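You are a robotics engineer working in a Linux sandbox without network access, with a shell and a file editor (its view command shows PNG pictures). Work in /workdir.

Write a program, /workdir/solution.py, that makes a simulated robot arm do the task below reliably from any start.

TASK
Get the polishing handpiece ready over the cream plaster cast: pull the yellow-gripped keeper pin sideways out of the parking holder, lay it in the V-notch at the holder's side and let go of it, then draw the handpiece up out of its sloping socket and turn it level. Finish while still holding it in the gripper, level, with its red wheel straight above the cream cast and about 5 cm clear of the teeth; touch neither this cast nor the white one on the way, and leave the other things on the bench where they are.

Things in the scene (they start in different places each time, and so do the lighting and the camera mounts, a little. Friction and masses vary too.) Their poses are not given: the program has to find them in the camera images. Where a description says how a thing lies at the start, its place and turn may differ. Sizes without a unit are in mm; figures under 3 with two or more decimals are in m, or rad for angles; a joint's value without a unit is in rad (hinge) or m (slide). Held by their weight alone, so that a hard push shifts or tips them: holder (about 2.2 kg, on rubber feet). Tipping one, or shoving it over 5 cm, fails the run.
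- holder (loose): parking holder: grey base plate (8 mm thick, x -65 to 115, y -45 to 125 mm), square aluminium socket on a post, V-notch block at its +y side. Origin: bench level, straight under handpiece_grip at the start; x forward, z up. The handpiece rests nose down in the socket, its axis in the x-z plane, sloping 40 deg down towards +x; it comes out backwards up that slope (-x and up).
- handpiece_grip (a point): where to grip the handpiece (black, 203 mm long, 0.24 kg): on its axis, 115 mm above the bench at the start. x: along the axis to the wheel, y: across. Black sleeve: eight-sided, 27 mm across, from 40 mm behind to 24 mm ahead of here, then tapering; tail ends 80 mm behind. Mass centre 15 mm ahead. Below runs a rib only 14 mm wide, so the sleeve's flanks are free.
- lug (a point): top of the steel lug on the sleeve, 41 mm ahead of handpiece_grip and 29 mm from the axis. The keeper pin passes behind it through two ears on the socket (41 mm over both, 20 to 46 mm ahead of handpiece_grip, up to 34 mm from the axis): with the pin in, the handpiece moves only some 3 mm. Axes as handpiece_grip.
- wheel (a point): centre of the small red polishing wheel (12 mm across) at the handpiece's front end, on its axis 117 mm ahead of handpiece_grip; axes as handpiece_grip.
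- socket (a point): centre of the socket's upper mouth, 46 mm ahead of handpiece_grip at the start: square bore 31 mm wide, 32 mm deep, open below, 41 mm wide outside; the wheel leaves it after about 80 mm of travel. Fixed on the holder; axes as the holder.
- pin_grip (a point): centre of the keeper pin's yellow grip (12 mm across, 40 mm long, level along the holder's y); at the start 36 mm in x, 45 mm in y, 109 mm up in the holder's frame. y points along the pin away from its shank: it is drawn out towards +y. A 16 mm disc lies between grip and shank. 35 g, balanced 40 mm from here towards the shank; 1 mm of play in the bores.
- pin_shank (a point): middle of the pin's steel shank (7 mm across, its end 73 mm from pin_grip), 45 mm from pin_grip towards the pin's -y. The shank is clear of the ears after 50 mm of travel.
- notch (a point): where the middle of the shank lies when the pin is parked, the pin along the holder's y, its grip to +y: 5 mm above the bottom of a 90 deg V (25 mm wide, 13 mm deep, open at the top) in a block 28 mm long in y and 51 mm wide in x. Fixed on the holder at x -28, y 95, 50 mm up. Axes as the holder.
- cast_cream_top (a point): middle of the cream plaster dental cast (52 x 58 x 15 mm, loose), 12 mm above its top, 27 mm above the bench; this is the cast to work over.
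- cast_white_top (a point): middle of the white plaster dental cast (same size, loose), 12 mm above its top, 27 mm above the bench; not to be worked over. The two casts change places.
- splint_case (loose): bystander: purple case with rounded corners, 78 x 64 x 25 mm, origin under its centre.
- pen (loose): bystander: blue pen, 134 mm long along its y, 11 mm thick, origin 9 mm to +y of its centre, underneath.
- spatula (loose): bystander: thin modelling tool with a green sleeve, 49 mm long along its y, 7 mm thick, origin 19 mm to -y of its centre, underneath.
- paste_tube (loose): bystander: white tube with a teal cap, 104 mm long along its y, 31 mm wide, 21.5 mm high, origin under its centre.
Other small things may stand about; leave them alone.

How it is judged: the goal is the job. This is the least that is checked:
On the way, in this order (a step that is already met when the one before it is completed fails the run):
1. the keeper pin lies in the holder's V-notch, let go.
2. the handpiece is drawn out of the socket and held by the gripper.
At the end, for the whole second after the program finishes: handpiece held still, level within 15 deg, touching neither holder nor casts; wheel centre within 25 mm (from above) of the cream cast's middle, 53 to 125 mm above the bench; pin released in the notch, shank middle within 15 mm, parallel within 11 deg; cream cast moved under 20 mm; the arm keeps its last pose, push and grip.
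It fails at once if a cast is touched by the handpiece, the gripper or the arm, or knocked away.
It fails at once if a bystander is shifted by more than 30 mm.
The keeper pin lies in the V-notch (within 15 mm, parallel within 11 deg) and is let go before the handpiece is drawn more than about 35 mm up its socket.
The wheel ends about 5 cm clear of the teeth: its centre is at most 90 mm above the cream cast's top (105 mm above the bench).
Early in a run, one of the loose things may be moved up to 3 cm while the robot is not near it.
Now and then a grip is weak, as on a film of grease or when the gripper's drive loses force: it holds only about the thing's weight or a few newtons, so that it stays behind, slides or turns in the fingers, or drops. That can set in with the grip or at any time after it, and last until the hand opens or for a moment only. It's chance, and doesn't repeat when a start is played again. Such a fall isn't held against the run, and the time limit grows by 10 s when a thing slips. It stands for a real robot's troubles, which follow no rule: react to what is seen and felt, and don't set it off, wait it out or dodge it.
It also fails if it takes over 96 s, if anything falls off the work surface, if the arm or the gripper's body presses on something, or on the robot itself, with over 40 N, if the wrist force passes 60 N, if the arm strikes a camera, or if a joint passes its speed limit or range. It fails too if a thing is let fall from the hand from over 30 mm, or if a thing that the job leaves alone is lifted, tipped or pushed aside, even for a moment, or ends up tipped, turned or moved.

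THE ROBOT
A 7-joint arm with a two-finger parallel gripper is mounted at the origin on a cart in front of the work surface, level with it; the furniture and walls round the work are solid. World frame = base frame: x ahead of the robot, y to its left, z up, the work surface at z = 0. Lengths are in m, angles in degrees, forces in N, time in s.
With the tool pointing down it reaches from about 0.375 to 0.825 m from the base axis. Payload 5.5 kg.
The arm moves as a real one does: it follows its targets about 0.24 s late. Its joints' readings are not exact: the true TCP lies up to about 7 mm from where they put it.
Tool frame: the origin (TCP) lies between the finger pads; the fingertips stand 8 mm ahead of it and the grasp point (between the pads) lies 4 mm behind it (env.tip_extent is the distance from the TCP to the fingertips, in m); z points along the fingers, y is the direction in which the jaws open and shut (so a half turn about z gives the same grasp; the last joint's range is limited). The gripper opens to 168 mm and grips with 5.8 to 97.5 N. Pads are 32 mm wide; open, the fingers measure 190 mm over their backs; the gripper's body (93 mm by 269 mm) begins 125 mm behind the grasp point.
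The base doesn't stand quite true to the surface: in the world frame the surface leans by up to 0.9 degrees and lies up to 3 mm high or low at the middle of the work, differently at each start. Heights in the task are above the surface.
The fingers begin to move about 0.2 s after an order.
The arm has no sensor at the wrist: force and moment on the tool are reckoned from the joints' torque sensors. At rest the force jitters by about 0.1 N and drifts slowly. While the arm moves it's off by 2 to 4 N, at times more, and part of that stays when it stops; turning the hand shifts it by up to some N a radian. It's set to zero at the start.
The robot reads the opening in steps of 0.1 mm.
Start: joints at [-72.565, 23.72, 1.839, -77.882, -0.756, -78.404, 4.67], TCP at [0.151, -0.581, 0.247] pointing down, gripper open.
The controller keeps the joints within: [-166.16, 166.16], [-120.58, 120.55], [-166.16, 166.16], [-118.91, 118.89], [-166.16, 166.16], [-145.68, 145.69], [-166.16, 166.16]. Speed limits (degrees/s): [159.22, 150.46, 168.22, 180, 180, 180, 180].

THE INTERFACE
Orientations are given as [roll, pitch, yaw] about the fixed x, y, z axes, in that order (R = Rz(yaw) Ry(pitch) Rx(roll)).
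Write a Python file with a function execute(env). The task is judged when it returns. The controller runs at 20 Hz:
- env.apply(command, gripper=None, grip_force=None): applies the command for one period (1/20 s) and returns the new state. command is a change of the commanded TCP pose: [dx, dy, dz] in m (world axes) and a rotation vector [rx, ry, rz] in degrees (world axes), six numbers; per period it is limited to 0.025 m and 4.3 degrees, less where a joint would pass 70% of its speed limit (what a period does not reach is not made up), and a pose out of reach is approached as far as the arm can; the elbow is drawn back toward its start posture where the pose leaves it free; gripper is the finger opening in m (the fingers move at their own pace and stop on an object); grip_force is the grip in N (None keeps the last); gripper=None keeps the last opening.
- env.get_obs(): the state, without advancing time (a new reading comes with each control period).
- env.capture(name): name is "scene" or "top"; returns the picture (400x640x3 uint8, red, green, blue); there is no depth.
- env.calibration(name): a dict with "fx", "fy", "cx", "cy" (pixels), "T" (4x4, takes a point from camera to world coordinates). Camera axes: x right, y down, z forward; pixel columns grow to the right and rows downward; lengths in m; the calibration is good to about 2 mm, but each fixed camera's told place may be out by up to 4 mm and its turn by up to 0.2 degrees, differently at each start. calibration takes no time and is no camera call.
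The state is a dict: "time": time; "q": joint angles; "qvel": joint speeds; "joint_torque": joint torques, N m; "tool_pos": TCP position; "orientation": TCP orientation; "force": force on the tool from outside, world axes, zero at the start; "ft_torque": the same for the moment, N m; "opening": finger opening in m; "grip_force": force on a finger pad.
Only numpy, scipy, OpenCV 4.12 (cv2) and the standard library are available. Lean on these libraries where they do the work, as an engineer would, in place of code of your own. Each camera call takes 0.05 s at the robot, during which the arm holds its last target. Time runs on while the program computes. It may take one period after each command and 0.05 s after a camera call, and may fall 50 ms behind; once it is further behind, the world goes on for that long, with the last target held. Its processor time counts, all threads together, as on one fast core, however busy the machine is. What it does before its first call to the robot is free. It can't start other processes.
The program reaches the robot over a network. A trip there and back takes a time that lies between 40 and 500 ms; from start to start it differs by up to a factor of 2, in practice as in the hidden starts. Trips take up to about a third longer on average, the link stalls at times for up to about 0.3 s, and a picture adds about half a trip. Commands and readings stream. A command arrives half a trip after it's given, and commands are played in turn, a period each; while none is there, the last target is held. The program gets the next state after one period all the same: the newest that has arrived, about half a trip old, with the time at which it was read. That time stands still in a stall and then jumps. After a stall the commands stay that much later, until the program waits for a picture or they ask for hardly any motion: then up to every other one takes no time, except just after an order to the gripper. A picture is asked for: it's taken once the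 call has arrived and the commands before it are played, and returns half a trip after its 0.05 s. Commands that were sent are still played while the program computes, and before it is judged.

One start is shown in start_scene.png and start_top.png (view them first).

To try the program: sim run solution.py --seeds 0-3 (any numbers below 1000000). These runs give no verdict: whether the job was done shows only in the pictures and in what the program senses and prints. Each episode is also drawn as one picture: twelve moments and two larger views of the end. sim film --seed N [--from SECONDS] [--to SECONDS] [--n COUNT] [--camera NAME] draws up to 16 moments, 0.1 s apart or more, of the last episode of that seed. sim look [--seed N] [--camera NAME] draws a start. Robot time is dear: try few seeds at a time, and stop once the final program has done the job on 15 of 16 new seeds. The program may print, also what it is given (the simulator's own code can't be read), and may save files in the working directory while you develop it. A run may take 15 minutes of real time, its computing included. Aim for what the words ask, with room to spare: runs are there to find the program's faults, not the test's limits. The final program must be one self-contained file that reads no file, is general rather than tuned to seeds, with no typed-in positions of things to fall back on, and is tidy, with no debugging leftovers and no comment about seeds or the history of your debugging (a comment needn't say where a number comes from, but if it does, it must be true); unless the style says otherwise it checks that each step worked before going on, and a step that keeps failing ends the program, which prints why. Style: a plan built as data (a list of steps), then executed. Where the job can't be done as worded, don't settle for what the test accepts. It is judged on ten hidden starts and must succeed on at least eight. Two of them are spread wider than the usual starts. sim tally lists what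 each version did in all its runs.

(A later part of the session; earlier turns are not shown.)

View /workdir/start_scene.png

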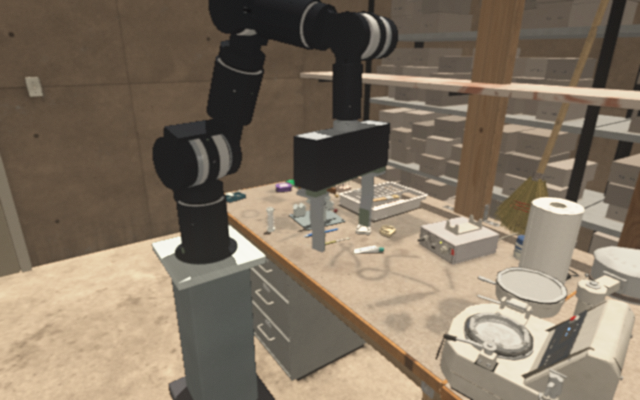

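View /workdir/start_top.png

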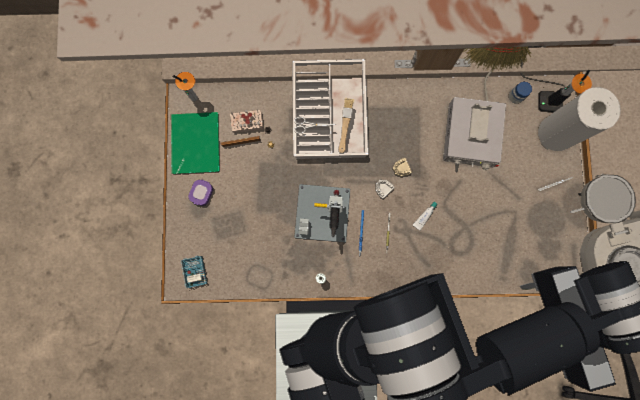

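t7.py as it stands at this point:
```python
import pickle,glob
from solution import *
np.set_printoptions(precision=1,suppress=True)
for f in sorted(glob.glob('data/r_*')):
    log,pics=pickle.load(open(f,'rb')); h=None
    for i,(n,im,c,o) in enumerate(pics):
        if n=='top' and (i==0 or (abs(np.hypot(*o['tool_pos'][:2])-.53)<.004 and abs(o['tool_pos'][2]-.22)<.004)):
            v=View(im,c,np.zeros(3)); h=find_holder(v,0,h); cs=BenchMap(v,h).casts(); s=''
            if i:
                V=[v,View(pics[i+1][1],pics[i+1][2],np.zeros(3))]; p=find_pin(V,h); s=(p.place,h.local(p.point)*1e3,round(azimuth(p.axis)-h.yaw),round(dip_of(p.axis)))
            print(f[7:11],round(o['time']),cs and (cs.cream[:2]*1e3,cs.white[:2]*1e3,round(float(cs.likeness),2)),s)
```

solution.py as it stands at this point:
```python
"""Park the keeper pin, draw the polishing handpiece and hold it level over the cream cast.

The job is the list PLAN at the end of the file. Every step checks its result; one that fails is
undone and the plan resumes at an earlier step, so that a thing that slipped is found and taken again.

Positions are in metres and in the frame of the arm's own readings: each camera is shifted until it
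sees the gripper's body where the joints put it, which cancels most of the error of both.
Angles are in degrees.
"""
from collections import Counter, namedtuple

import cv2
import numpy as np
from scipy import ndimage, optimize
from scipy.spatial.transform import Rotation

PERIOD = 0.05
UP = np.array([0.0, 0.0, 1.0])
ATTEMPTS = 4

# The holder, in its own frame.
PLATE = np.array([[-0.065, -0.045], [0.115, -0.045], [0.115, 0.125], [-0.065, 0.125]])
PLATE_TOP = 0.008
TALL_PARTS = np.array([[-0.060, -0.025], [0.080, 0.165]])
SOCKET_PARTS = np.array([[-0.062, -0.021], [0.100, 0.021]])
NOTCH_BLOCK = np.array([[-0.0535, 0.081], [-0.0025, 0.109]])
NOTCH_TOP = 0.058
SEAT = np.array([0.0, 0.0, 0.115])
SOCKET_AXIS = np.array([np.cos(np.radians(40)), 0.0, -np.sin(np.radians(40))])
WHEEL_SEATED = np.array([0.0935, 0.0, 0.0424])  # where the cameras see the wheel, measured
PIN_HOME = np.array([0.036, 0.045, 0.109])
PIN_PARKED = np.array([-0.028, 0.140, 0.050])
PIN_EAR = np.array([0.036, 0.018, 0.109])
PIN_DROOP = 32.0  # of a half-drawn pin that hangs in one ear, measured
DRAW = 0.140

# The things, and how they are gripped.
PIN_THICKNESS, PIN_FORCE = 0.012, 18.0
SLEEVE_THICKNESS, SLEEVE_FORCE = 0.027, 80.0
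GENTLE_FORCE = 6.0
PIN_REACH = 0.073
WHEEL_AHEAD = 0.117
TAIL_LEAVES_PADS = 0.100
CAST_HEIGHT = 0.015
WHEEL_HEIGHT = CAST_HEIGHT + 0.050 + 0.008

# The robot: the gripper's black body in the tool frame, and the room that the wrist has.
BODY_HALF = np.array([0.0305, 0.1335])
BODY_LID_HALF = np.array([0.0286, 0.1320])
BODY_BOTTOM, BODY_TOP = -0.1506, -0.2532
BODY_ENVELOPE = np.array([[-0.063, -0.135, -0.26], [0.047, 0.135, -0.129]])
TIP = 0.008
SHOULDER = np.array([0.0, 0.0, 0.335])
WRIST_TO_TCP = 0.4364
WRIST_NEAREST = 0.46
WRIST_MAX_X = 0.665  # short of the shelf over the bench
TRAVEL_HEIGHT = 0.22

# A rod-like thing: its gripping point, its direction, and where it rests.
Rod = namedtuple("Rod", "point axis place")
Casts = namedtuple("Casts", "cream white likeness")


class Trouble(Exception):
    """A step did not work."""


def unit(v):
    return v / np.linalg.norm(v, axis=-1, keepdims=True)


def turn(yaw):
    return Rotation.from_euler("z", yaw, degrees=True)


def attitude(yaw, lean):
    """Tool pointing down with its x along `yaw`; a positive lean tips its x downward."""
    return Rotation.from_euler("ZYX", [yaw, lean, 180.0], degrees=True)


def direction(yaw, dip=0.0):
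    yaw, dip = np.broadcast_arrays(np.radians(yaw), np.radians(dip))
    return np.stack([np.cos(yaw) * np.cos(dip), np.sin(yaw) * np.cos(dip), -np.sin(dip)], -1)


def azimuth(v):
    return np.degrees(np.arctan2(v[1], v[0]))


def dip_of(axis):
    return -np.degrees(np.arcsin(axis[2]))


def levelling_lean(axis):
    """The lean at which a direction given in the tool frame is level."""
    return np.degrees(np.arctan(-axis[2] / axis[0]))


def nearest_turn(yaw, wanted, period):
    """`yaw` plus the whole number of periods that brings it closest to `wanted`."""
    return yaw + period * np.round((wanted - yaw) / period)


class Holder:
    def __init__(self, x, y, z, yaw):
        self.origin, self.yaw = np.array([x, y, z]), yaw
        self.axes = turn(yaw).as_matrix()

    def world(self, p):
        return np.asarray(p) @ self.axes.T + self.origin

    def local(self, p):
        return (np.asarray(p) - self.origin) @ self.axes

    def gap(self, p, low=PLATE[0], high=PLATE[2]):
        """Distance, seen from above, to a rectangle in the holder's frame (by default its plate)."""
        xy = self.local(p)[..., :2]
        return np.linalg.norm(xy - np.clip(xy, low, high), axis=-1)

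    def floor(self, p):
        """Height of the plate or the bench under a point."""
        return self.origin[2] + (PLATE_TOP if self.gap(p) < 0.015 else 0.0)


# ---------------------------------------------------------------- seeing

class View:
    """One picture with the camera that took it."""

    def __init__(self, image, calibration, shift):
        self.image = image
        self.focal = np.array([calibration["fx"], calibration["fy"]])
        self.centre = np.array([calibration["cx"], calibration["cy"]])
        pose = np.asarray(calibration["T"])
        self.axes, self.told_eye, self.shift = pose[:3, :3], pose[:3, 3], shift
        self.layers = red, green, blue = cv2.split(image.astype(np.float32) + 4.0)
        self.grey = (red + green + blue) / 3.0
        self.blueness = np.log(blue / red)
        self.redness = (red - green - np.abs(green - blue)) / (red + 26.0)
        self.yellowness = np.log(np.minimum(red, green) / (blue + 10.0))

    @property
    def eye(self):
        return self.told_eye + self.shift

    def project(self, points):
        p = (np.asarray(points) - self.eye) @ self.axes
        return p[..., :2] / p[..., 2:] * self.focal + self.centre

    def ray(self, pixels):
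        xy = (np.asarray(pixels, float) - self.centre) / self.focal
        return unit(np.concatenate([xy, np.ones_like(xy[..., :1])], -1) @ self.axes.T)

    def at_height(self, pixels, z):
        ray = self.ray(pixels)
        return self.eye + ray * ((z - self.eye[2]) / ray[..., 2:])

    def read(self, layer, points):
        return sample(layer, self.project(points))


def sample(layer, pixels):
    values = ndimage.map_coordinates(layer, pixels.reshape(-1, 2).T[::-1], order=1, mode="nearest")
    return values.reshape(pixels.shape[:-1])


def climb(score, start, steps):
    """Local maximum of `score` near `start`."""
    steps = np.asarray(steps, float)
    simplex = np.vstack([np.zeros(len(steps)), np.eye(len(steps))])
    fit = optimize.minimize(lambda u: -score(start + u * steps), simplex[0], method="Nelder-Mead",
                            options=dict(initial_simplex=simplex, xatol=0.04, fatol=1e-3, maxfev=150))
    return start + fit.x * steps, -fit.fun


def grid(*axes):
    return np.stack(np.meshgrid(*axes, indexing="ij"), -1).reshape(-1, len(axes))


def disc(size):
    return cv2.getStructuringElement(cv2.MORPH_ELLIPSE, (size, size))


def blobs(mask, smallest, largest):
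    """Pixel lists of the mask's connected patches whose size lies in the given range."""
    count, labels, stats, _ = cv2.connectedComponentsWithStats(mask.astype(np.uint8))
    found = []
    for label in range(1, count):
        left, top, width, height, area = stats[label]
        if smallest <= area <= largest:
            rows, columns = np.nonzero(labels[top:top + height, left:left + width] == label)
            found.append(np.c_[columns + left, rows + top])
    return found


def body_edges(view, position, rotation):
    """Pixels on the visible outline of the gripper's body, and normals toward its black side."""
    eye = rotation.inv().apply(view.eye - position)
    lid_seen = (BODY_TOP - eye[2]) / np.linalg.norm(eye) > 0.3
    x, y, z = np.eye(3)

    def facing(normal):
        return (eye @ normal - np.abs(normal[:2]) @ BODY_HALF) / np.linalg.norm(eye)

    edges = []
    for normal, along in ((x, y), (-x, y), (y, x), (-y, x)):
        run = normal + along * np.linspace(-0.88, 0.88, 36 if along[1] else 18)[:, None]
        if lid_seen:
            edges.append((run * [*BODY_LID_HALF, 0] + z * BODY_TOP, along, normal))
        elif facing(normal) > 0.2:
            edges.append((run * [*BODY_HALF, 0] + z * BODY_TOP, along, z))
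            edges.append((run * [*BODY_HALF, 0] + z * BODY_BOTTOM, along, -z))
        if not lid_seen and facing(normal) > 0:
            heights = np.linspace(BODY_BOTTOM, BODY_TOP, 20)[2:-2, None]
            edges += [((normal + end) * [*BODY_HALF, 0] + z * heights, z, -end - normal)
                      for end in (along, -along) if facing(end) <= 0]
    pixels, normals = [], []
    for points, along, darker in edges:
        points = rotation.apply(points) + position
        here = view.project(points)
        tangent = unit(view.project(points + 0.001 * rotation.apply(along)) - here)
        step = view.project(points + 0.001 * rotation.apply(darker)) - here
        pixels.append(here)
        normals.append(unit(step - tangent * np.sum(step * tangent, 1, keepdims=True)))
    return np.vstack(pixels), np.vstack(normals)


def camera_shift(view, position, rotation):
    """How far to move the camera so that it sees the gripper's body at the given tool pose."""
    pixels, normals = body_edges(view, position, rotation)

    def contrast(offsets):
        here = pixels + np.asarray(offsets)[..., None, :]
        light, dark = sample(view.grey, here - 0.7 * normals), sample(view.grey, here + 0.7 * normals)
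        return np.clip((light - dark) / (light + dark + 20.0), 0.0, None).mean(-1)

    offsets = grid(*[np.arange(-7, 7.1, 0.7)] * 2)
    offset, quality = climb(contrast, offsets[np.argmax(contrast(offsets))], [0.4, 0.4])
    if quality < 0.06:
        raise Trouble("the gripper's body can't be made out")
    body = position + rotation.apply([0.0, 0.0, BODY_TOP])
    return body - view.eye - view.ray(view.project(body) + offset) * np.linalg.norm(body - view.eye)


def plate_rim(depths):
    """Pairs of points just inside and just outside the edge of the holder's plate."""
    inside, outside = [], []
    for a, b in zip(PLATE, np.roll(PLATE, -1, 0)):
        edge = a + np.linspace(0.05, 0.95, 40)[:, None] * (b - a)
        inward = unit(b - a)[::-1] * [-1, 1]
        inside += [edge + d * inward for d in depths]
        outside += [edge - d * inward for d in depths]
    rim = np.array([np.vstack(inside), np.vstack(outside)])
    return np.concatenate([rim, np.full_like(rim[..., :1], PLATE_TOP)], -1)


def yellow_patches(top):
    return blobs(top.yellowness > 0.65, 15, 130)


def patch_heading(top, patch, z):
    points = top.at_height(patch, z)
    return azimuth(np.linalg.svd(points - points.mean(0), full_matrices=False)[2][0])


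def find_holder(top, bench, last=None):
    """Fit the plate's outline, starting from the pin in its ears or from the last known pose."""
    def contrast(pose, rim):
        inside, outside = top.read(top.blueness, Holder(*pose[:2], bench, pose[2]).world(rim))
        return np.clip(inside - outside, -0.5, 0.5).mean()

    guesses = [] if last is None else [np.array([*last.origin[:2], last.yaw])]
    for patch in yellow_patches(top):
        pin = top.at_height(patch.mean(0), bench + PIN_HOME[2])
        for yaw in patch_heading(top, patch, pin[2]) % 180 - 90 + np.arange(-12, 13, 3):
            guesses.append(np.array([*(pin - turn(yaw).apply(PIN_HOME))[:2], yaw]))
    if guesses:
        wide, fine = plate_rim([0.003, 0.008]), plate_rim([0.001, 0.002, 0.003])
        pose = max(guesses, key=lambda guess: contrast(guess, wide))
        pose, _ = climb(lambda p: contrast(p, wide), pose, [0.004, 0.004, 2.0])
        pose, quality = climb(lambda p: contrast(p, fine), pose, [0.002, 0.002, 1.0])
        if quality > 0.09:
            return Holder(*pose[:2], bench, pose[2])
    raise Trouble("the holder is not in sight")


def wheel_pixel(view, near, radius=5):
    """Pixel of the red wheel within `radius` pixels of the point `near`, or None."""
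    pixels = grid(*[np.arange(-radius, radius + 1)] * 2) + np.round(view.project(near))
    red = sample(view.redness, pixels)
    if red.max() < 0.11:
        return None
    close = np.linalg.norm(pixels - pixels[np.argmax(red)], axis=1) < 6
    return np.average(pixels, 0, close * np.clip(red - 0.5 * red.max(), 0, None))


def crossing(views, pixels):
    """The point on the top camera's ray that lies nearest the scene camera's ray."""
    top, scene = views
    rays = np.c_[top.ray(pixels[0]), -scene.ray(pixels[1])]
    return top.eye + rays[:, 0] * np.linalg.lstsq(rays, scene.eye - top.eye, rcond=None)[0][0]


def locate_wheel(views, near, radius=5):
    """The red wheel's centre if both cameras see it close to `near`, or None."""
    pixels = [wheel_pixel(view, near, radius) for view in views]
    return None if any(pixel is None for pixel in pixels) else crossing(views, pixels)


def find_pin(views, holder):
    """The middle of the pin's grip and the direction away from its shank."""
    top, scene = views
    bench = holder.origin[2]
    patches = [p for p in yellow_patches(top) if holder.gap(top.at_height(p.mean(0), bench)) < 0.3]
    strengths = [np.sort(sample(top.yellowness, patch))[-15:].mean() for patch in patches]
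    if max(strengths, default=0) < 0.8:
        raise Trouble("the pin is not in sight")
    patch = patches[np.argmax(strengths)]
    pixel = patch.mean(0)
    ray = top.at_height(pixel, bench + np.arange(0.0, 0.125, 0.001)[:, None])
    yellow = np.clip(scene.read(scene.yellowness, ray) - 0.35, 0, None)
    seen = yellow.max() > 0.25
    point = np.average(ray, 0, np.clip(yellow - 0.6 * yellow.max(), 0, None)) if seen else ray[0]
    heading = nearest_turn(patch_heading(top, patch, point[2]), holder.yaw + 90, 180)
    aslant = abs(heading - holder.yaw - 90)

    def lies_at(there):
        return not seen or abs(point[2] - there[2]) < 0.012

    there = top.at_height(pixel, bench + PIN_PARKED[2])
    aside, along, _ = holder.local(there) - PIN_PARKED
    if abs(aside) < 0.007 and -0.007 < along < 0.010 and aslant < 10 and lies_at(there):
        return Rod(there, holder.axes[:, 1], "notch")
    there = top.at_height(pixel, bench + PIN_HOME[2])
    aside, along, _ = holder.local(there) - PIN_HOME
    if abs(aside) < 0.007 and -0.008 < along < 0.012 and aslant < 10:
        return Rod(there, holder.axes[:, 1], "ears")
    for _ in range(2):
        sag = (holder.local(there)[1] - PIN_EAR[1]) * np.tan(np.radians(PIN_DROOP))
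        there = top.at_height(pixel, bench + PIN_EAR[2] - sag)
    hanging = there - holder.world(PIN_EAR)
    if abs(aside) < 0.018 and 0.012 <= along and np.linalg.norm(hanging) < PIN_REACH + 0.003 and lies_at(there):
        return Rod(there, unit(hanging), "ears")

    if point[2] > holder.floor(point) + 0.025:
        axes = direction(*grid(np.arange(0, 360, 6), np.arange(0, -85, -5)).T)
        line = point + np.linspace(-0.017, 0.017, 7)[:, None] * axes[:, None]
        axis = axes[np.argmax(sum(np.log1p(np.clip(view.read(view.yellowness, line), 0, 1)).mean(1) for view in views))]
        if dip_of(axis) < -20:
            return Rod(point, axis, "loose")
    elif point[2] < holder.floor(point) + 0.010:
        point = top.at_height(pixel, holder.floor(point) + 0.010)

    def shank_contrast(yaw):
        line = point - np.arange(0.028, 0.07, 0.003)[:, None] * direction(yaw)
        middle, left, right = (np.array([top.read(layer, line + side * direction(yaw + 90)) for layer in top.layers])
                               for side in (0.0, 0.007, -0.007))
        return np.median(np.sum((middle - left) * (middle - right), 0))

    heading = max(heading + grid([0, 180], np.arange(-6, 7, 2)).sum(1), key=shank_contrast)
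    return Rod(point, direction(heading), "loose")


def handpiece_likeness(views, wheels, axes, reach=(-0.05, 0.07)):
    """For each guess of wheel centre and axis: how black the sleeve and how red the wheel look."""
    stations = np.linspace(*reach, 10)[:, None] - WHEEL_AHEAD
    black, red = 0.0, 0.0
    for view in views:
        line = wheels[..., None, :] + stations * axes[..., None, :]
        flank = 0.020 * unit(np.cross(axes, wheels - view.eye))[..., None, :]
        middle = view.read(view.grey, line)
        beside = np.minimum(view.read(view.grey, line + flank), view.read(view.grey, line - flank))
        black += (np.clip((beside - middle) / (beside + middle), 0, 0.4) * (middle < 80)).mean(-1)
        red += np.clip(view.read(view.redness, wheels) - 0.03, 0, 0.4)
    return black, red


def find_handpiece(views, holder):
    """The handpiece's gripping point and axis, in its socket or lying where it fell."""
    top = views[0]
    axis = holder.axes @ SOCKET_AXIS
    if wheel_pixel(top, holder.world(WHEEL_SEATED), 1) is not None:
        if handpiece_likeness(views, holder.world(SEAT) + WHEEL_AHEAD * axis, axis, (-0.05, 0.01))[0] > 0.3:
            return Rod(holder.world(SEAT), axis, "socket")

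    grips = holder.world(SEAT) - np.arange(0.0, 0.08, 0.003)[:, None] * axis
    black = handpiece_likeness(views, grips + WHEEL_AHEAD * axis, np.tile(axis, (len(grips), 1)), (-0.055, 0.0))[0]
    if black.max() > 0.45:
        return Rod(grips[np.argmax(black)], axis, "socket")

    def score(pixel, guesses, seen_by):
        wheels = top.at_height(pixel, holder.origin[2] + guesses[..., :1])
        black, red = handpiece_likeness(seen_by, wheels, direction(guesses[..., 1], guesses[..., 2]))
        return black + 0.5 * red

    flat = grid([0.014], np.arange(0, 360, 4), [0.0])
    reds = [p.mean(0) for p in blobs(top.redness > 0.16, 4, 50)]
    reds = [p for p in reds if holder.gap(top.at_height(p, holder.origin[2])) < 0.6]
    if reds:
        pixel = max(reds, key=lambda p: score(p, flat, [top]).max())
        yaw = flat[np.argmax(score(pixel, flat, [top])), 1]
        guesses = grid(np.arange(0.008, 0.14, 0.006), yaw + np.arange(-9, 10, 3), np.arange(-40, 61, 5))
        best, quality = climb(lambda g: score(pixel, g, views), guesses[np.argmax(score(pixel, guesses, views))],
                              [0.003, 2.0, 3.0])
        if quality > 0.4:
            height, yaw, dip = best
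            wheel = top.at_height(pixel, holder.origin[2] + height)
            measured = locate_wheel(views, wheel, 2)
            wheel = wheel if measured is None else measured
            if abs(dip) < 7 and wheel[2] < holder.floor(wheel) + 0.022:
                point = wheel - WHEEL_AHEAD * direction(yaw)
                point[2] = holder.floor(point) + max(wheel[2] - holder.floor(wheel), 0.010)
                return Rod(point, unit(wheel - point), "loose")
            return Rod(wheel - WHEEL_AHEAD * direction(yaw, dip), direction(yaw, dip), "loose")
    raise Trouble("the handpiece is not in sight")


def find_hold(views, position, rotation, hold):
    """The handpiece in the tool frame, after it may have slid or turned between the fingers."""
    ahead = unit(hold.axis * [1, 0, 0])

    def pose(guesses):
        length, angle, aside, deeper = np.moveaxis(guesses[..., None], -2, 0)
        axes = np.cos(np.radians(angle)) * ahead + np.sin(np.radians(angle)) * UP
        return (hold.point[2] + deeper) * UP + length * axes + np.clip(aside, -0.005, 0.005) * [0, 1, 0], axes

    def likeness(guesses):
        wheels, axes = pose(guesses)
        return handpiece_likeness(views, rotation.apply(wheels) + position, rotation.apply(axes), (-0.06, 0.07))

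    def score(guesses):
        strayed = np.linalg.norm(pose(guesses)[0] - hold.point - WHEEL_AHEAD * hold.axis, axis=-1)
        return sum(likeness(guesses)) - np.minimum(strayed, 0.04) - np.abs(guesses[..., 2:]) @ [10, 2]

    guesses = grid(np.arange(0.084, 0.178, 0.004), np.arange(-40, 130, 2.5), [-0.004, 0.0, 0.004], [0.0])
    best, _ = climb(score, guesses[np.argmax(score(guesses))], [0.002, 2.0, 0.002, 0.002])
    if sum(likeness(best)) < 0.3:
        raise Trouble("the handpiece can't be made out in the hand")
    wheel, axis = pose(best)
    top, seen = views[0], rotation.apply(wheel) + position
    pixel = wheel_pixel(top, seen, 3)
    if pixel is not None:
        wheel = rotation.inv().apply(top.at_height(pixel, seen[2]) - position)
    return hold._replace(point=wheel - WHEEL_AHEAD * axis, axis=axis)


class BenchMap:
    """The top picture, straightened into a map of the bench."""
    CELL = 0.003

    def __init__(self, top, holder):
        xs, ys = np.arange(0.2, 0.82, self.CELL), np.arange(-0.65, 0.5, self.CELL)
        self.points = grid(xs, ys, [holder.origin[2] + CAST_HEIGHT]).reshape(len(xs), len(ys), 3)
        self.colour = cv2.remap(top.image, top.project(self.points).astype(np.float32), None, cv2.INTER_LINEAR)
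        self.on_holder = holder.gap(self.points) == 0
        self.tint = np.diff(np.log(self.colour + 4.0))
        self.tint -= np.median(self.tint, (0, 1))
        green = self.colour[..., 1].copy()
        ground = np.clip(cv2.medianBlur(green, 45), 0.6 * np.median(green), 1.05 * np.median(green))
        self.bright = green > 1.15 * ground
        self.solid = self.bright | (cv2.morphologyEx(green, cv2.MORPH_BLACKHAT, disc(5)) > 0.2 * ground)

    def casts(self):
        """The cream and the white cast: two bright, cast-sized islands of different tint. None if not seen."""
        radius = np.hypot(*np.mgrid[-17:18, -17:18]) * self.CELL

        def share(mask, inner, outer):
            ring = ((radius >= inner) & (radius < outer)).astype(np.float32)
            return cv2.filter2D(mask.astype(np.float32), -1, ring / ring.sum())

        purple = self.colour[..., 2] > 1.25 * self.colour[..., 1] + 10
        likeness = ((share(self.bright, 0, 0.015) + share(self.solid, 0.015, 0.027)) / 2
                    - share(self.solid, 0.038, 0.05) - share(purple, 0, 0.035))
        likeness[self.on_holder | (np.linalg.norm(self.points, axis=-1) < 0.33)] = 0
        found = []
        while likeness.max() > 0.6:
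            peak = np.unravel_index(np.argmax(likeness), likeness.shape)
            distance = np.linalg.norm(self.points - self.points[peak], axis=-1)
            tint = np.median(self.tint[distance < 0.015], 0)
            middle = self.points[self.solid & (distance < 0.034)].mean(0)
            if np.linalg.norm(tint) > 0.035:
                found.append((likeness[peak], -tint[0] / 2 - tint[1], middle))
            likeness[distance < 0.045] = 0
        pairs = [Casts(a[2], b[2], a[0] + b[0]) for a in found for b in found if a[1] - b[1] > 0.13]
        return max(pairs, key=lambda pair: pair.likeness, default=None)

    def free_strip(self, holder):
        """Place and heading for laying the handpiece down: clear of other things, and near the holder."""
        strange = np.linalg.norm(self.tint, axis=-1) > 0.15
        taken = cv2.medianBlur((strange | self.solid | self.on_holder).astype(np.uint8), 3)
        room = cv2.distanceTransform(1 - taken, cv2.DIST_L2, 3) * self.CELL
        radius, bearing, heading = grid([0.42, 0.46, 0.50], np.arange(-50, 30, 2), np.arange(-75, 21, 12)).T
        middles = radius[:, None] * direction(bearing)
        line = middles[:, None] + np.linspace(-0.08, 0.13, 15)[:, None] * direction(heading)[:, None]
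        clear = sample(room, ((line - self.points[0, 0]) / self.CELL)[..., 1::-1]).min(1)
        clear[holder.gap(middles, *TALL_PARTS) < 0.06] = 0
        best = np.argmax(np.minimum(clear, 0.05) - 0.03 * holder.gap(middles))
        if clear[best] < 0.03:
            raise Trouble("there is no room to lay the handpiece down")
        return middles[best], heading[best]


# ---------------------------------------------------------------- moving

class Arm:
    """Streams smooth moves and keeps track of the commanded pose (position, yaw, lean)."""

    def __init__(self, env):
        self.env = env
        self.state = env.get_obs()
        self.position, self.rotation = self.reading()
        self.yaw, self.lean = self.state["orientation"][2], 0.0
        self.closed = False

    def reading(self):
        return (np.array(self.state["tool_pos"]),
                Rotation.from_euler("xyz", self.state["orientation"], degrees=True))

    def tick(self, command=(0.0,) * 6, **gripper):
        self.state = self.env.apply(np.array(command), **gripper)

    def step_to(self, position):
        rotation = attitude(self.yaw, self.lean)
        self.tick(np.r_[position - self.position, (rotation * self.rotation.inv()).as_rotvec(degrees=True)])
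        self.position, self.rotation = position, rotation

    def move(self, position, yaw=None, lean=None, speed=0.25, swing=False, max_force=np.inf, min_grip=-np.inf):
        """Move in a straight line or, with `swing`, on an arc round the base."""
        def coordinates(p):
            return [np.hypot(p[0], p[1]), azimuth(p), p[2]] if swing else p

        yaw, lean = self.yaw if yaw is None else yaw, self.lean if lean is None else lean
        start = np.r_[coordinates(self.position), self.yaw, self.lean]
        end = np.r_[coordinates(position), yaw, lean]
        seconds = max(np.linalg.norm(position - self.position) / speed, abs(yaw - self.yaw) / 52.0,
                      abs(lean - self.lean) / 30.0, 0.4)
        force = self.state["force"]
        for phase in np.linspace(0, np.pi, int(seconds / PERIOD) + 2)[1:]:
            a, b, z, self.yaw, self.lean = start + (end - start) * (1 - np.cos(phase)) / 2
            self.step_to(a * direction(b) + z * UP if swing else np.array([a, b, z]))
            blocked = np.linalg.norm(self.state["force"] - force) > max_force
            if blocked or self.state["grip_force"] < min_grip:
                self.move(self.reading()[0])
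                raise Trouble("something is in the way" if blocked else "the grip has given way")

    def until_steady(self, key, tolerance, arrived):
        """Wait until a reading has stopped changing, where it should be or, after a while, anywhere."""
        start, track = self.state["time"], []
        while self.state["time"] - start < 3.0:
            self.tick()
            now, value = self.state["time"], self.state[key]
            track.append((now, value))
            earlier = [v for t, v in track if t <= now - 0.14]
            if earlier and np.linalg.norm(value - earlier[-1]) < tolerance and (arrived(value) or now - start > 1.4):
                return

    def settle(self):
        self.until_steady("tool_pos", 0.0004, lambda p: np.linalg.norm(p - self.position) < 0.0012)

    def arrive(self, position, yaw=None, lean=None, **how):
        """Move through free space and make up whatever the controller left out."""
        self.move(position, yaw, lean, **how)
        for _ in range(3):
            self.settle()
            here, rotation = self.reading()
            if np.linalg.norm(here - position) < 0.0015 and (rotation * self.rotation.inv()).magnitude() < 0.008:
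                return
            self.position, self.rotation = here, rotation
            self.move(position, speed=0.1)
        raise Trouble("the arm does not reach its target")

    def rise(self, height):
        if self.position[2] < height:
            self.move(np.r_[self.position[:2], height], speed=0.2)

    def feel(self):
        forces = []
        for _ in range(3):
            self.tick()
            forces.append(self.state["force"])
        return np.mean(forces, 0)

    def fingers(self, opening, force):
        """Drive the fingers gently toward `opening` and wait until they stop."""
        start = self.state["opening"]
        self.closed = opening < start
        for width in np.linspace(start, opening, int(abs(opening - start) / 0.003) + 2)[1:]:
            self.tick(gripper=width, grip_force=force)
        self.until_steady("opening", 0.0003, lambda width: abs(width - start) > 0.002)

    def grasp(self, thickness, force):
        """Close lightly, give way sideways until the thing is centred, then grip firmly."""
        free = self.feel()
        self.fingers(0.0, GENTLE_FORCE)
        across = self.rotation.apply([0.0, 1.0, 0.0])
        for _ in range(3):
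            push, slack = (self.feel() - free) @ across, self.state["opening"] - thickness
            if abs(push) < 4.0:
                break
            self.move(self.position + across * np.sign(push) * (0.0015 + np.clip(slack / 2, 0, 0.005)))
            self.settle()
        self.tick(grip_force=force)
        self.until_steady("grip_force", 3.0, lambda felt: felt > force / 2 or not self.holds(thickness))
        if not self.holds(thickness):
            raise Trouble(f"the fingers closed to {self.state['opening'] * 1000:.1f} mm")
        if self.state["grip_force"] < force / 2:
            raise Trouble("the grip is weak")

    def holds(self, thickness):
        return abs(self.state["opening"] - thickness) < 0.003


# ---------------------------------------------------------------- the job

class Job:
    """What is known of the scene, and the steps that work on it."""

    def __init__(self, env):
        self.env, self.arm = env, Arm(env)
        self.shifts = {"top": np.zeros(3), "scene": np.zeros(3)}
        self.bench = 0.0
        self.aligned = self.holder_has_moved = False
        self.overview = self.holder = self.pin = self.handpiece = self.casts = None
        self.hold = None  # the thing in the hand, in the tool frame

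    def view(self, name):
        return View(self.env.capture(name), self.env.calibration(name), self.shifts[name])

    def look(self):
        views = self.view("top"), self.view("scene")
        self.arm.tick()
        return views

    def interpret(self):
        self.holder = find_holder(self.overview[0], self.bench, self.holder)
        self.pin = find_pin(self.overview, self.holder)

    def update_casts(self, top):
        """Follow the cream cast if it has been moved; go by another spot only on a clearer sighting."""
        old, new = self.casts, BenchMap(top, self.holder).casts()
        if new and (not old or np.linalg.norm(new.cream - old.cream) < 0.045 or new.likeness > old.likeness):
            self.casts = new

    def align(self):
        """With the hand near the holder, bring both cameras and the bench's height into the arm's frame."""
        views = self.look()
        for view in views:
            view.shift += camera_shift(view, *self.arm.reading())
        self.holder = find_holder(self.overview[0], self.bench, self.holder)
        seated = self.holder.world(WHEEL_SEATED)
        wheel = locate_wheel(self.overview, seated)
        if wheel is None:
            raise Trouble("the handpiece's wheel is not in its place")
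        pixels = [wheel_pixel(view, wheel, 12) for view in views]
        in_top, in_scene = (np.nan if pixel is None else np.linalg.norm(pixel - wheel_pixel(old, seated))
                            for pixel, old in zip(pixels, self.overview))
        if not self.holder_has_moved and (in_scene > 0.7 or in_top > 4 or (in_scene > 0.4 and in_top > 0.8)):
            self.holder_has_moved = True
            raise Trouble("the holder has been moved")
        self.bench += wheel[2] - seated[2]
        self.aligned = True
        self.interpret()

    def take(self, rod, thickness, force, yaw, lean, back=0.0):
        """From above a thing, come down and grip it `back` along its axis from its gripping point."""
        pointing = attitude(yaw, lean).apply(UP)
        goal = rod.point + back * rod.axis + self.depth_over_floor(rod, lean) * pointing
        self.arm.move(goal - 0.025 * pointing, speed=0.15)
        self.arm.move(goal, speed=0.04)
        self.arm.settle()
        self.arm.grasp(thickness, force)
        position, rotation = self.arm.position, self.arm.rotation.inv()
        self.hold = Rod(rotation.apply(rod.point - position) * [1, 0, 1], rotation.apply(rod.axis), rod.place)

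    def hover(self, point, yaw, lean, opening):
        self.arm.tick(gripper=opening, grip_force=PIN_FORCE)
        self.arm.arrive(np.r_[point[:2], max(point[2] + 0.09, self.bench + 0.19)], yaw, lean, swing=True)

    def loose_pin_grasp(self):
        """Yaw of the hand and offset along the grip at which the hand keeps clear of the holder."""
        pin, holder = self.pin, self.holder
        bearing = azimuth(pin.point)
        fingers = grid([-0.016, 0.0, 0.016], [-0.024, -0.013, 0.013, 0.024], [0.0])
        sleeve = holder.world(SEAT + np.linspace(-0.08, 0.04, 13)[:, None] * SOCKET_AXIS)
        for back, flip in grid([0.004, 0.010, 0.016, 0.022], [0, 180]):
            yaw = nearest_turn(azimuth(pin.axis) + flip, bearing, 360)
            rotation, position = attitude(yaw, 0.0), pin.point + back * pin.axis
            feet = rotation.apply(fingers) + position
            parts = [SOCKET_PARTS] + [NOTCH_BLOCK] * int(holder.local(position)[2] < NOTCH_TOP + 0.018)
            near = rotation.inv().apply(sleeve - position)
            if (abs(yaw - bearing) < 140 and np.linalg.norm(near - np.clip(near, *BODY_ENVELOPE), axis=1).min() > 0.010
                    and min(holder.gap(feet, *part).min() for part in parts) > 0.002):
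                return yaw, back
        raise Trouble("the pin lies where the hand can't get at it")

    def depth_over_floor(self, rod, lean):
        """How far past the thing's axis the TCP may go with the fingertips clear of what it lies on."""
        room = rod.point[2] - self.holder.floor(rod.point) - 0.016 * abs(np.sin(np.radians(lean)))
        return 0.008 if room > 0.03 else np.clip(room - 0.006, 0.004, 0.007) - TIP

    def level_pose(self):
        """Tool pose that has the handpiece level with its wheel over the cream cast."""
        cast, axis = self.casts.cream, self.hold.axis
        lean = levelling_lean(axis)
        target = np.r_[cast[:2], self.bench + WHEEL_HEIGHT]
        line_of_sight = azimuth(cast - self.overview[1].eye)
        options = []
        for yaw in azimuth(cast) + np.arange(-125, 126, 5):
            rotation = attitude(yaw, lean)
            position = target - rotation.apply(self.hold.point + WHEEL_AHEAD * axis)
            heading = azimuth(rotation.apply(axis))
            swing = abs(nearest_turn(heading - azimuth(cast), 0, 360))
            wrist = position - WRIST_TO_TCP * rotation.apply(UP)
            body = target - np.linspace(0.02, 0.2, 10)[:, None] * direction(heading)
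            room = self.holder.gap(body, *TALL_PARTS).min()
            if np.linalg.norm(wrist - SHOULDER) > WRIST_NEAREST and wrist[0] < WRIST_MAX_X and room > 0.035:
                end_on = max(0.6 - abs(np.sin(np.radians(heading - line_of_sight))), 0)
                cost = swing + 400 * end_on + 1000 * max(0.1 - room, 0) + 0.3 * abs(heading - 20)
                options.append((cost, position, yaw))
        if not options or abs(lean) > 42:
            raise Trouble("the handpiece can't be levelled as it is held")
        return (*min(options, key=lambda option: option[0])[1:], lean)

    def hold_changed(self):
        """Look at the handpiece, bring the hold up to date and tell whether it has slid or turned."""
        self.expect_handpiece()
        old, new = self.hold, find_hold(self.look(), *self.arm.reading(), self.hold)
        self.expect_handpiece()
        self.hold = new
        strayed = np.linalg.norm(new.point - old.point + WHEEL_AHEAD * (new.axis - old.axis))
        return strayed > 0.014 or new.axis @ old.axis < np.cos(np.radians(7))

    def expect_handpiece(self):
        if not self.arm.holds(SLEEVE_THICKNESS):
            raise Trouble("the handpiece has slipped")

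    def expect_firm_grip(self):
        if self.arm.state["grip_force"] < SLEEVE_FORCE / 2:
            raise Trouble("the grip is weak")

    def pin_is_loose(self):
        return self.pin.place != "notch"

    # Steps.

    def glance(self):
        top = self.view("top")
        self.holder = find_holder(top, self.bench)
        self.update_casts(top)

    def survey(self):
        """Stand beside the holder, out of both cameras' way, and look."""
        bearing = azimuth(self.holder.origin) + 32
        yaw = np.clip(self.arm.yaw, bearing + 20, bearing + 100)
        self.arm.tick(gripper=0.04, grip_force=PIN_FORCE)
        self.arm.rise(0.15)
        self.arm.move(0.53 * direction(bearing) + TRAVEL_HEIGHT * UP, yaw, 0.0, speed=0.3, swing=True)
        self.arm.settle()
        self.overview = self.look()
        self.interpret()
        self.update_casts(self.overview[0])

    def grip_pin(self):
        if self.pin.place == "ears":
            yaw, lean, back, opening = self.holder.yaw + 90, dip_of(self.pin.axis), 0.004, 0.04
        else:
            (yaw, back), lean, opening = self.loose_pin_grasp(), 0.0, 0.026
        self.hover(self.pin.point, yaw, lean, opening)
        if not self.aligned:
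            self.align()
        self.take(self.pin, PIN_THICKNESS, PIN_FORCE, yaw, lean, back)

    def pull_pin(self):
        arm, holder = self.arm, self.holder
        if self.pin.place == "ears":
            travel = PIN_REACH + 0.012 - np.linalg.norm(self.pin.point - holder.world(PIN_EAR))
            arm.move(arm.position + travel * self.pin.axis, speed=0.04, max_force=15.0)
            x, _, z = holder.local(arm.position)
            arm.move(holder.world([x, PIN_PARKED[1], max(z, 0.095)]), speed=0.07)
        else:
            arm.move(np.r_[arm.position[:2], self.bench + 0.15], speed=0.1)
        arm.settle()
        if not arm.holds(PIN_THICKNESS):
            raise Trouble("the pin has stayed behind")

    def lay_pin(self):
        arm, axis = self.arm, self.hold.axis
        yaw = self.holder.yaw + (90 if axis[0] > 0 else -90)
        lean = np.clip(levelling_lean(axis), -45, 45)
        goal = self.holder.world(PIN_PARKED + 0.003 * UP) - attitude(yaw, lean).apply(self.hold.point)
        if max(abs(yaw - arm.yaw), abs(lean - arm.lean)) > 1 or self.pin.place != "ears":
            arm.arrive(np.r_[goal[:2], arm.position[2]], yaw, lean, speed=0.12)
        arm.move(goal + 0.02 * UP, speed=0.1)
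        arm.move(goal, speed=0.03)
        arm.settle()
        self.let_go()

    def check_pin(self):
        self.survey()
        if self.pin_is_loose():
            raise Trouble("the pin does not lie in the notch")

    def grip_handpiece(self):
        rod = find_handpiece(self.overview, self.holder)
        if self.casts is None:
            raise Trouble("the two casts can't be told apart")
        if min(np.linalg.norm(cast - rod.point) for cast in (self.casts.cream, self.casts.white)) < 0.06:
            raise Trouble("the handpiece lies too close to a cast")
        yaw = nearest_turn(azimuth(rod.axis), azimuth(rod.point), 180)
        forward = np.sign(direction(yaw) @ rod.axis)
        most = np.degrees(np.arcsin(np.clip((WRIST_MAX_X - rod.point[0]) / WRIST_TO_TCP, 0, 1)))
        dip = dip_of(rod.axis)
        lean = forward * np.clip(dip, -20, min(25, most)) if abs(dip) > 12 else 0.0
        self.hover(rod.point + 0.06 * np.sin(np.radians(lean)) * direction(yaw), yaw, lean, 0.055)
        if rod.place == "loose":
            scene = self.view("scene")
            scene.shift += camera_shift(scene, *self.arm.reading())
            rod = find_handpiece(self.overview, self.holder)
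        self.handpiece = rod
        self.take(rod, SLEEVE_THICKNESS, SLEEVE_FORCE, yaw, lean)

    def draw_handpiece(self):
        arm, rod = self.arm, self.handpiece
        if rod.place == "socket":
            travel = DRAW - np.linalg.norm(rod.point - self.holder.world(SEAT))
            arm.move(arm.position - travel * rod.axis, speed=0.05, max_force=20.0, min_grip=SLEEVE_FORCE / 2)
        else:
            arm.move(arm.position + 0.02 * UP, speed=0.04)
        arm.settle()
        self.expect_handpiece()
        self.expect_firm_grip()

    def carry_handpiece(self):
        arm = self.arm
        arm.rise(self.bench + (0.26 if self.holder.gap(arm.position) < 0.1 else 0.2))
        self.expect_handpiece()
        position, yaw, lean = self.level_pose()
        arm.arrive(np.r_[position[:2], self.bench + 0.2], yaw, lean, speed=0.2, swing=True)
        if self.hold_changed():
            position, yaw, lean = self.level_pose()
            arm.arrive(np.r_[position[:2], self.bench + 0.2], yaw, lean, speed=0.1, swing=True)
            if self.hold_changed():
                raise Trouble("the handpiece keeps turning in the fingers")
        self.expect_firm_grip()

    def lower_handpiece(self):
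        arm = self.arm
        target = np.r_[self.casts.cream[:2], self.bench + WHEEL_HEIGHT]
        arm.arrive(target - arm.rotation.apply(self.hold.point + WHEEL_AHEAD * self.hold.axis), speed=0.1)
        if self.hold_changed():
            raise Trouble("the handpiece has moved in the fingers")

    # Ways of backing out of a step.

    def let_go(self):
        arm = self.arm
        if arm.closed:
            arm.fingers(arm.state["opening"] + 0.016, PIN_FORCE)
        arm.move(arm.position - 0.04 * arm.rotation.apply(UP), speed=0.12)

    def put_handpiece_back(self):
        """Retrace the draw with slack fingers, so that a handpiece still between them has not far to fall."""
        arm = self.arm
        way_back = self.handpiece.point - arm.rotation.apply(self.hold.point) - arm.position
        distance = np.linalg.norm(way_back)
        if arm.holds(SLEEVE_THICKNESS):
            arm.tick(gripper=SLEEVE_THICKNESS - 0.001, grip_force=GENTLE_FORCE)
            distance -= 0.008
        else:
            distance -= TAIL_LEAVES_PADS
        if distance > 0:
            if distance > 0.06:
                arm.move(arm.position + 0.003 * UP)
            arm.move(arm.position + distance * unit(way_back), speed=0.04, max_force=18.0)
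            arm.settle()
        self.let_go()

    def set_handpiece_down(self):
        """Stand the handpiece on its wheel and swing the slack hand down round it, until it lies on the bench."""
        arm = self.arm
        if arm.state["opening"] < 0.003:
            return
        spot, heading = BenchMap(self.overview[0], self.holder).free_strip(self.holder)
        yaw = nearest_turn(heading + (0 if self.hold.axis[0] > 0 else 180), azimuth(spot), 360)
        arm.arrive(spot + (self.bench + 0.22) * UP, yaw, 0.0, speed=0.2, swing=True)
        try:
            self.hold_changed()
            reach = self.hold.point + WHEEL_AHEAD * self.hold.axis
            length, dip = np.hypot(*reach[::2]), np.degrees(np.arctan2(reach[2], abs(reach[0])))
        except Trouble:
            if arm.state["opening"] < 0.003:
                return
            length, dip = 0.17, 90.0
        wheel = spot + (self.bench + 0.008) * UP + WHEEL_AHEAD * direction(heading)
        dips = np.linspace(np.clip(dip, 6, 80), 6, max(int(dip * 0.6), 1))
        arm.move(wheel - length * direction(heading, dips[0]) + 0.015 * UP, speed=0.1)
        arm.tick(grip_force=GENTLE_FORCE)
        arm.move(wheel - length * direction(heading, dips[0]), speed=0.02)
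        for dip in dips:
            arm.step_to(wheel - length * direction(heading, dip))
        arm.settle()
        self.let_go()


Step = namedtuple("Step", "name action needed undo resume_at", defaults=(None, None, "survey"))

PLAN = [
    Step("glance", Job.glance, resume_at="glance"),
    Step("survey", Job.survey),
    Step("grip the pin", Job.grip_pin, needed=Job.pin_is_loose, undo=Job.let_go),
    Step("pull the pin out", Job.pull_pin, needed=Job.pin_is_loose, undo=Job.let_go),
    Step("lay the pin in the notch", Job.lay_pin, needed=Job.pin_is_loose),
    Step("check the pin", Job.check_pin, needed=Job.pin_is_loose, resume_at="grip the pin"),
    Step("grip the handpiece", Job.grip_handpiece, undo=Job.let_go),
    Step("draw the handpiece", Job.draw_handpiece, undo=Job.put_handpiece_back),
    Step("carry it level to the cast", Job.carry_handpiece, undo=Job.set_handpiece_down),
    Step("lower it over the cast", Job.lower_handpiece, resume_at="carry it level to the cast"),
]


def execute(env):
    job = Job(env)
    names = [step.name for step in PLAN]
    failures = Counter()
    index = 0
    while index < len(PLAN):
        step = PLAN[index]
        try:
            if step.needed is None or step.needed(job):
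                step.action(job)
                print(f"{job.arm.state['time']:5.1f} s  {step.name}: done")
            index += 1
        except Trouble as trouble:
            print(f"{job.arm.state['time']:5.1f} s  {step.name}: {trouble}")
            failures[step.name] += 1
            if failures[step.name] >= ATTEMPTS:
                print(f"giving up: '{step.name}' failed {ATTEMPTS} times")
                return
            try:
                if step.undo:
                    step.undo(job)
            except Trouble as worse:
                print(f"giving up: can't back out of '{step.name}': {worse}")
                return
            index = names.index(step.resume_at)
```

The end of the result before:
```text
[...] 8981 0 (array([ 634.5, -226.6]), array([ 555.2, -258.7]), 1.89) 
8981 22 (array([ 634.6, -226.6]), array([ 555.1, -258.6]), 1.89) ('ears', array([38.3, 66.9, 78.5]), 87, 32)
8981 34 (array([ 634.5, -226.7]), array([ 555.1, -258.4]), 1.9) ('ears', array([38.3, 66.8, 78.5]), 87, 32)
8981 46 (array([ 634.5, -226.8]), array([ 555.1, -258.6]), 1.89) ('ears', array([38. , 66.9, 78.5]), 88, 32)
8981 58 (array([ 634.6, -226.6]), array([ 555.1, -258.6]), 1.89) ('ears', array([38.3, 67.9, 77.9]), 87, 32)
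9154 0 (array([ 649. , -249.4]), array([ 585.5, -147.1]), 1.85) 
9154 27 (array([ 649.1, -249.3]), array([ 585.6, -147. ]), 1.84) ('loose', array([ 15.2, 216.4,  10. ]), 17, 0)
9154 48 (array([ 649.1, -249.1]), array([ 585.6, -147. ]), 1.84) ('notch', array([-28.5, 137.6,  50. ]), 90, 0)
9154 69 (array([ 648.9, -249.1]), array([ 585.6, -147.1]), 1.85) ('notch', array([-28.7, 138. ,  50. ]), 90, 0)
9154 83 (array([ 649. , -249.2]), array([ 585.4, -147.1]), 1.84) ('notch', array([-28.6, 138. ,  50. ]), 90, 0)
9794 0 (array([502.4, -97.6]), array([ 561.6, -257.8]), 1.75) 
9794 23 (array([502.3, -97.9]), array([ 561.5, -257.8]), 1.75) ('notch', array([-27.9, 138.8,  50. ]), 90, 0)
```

```bash
cd /workdir; python3 - <<'E'
s=open('solution.py').read()
def rep(a,b):
    global s
    assert s.count(a)==1,(s.count(a),a); s=s.replace(a,b)
rep('''        return not seen or abs(point[2] - there[2]) < 0.012
''','''        grip = there + grid([0.0], np.linspace(-0.02, 0.02, 9), [-0.005, 0.0, 0.005]) @ holder.axes.T
        return not seen or scene.read(scene.yellowness, grip).max() - 0.35 > 0.5 * yellow.max()
''')
rep('''        axes = direction(*grid(np.arange(0, 360, 6), np.arange(0, -85, -5)).T)
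        line = point + np.linspace(-0.017, 0.017, 7)[:, None] * axes[:, None]
        axis = axes[np.argmax(sum(np.log1p(np.clip(view.read(view.yellowness, line), 0, 1)).mean(1) for view in views))]
''','''        axes = direction(*grid([heading, heading + 180], np.arange(0, -85, -5)).T)
        line = point + np.linspace(-0.02, 0.02, 9)[:, None] * axes[:, None]
        axis = axes[np.argmax(sum(np.clip(view.read(view.yellowness, line), 0, 0.7).mean(1) for view in views))]
''')
open('solution.py','w').write(s)
E
python3 t7.py | cut -c1-8,62- | grep '('; (cat solution.py rec.py inj.py; echo "MODES={'8981':['half','taper'],'2326':['slid'],'9154':['weakdraw','droop20'],'7640':['shifted','droop45'],'*':[]}") > dev.py
```

```text
0161 0 ( 
0161 24  ('notch', array([-27.1, 138.7,  50. ]), 90, 0)
0180 0 ( 
0180 23 ) ('notch', array([-27.5, 137.7,  50. ]), 90, 0)
2322 0 ( 
2322 8 (('ears', array([ 36.9,  45.1, 109. ]), 90, 0)
2322 31  ('notch', array([-28.1, 139.6,  50. ]), 90, 0)
2326 0 () 
2326 27 69) ('loose', array([ 57.5, 112.6,  18. ]), 112, 0)
2326 52 69) ('notch', array([-27.6, 143.9,  50. ]), 90, 0)
2326 75 7) ('notch', array([-27.6, 143.9,  50. ]), 90, 0)
4234 0 (8) 
4234 8 (8) ('ears', array([ 38.2,  45.4, 109. ]), 90, 0)
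4234 28 78) ('notch', array([-27.3, 139.7,  50. ]), 90, 0)
4333 0 (5) 
4333 25 85) ('notch', array([-27.7, 138.8,  50. ]), 90, 0)
4640 0 (5) 
4640 25 75) ('notch', array([-28.4, 138.6,  50. ]), 90, 0)
5967 0 () 
5967 23 69) ('notch', array([-27.5, 138.7,  50. ]), 90, 0)
7162 0 (3) 
7162 24 73) ('notch', array([-27.4, 139.1,  50. ]), 90, 0)
7162 59 74) ('notch', array([-27.5, 138.6,  50. ]), 90, 0)
7640 0 (5) 
7640 25 76) ('loose', array([-27.7,  91.3,  73.1]), -93, -35)
7640 28 75) ('loose', array([-27.7,  91.2,  73.3]), -93, -35)
7640 30 76) ('loose', array([-27.7,  91.1,  73.3]), -93, -40)
7640 33 74) ('loose', array([-27.7,  91.2,  73.3]), -93, -35)
8981 0 (9) 
8981 22 89) ('ears', array([38.3, 66.9, 78.5]), 87, 32)
8981 34 9) ('ears', array([38.3, 66.8, 78.5]), 87, 32)
8981 46 89) ('ears', array([38. , 66.9, 78.5]), 88, 32)
8981 58 89) ('ears', array([38.3, 67.9, 77.9]), 87, 32)
9154 0 (5) 
9154 27 84) ('loose', array([ 15.2, 216.4,  10. ]), 17, 0)
9154 48 84) ('notch', array([-28.5, 137.6,  50. ]), 90, 0)
9154 69 85) ('notch', array([-28.7, 138. ,  50. ]), 90, 0)
9154 83 84) ('notch', array([-28.6, 138. ,  50. ]), 90, 0)
9794 0 ( 
9794 23 ) ('notch', array([-27.9, 138.8,  50. ]), 90, 0)
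```

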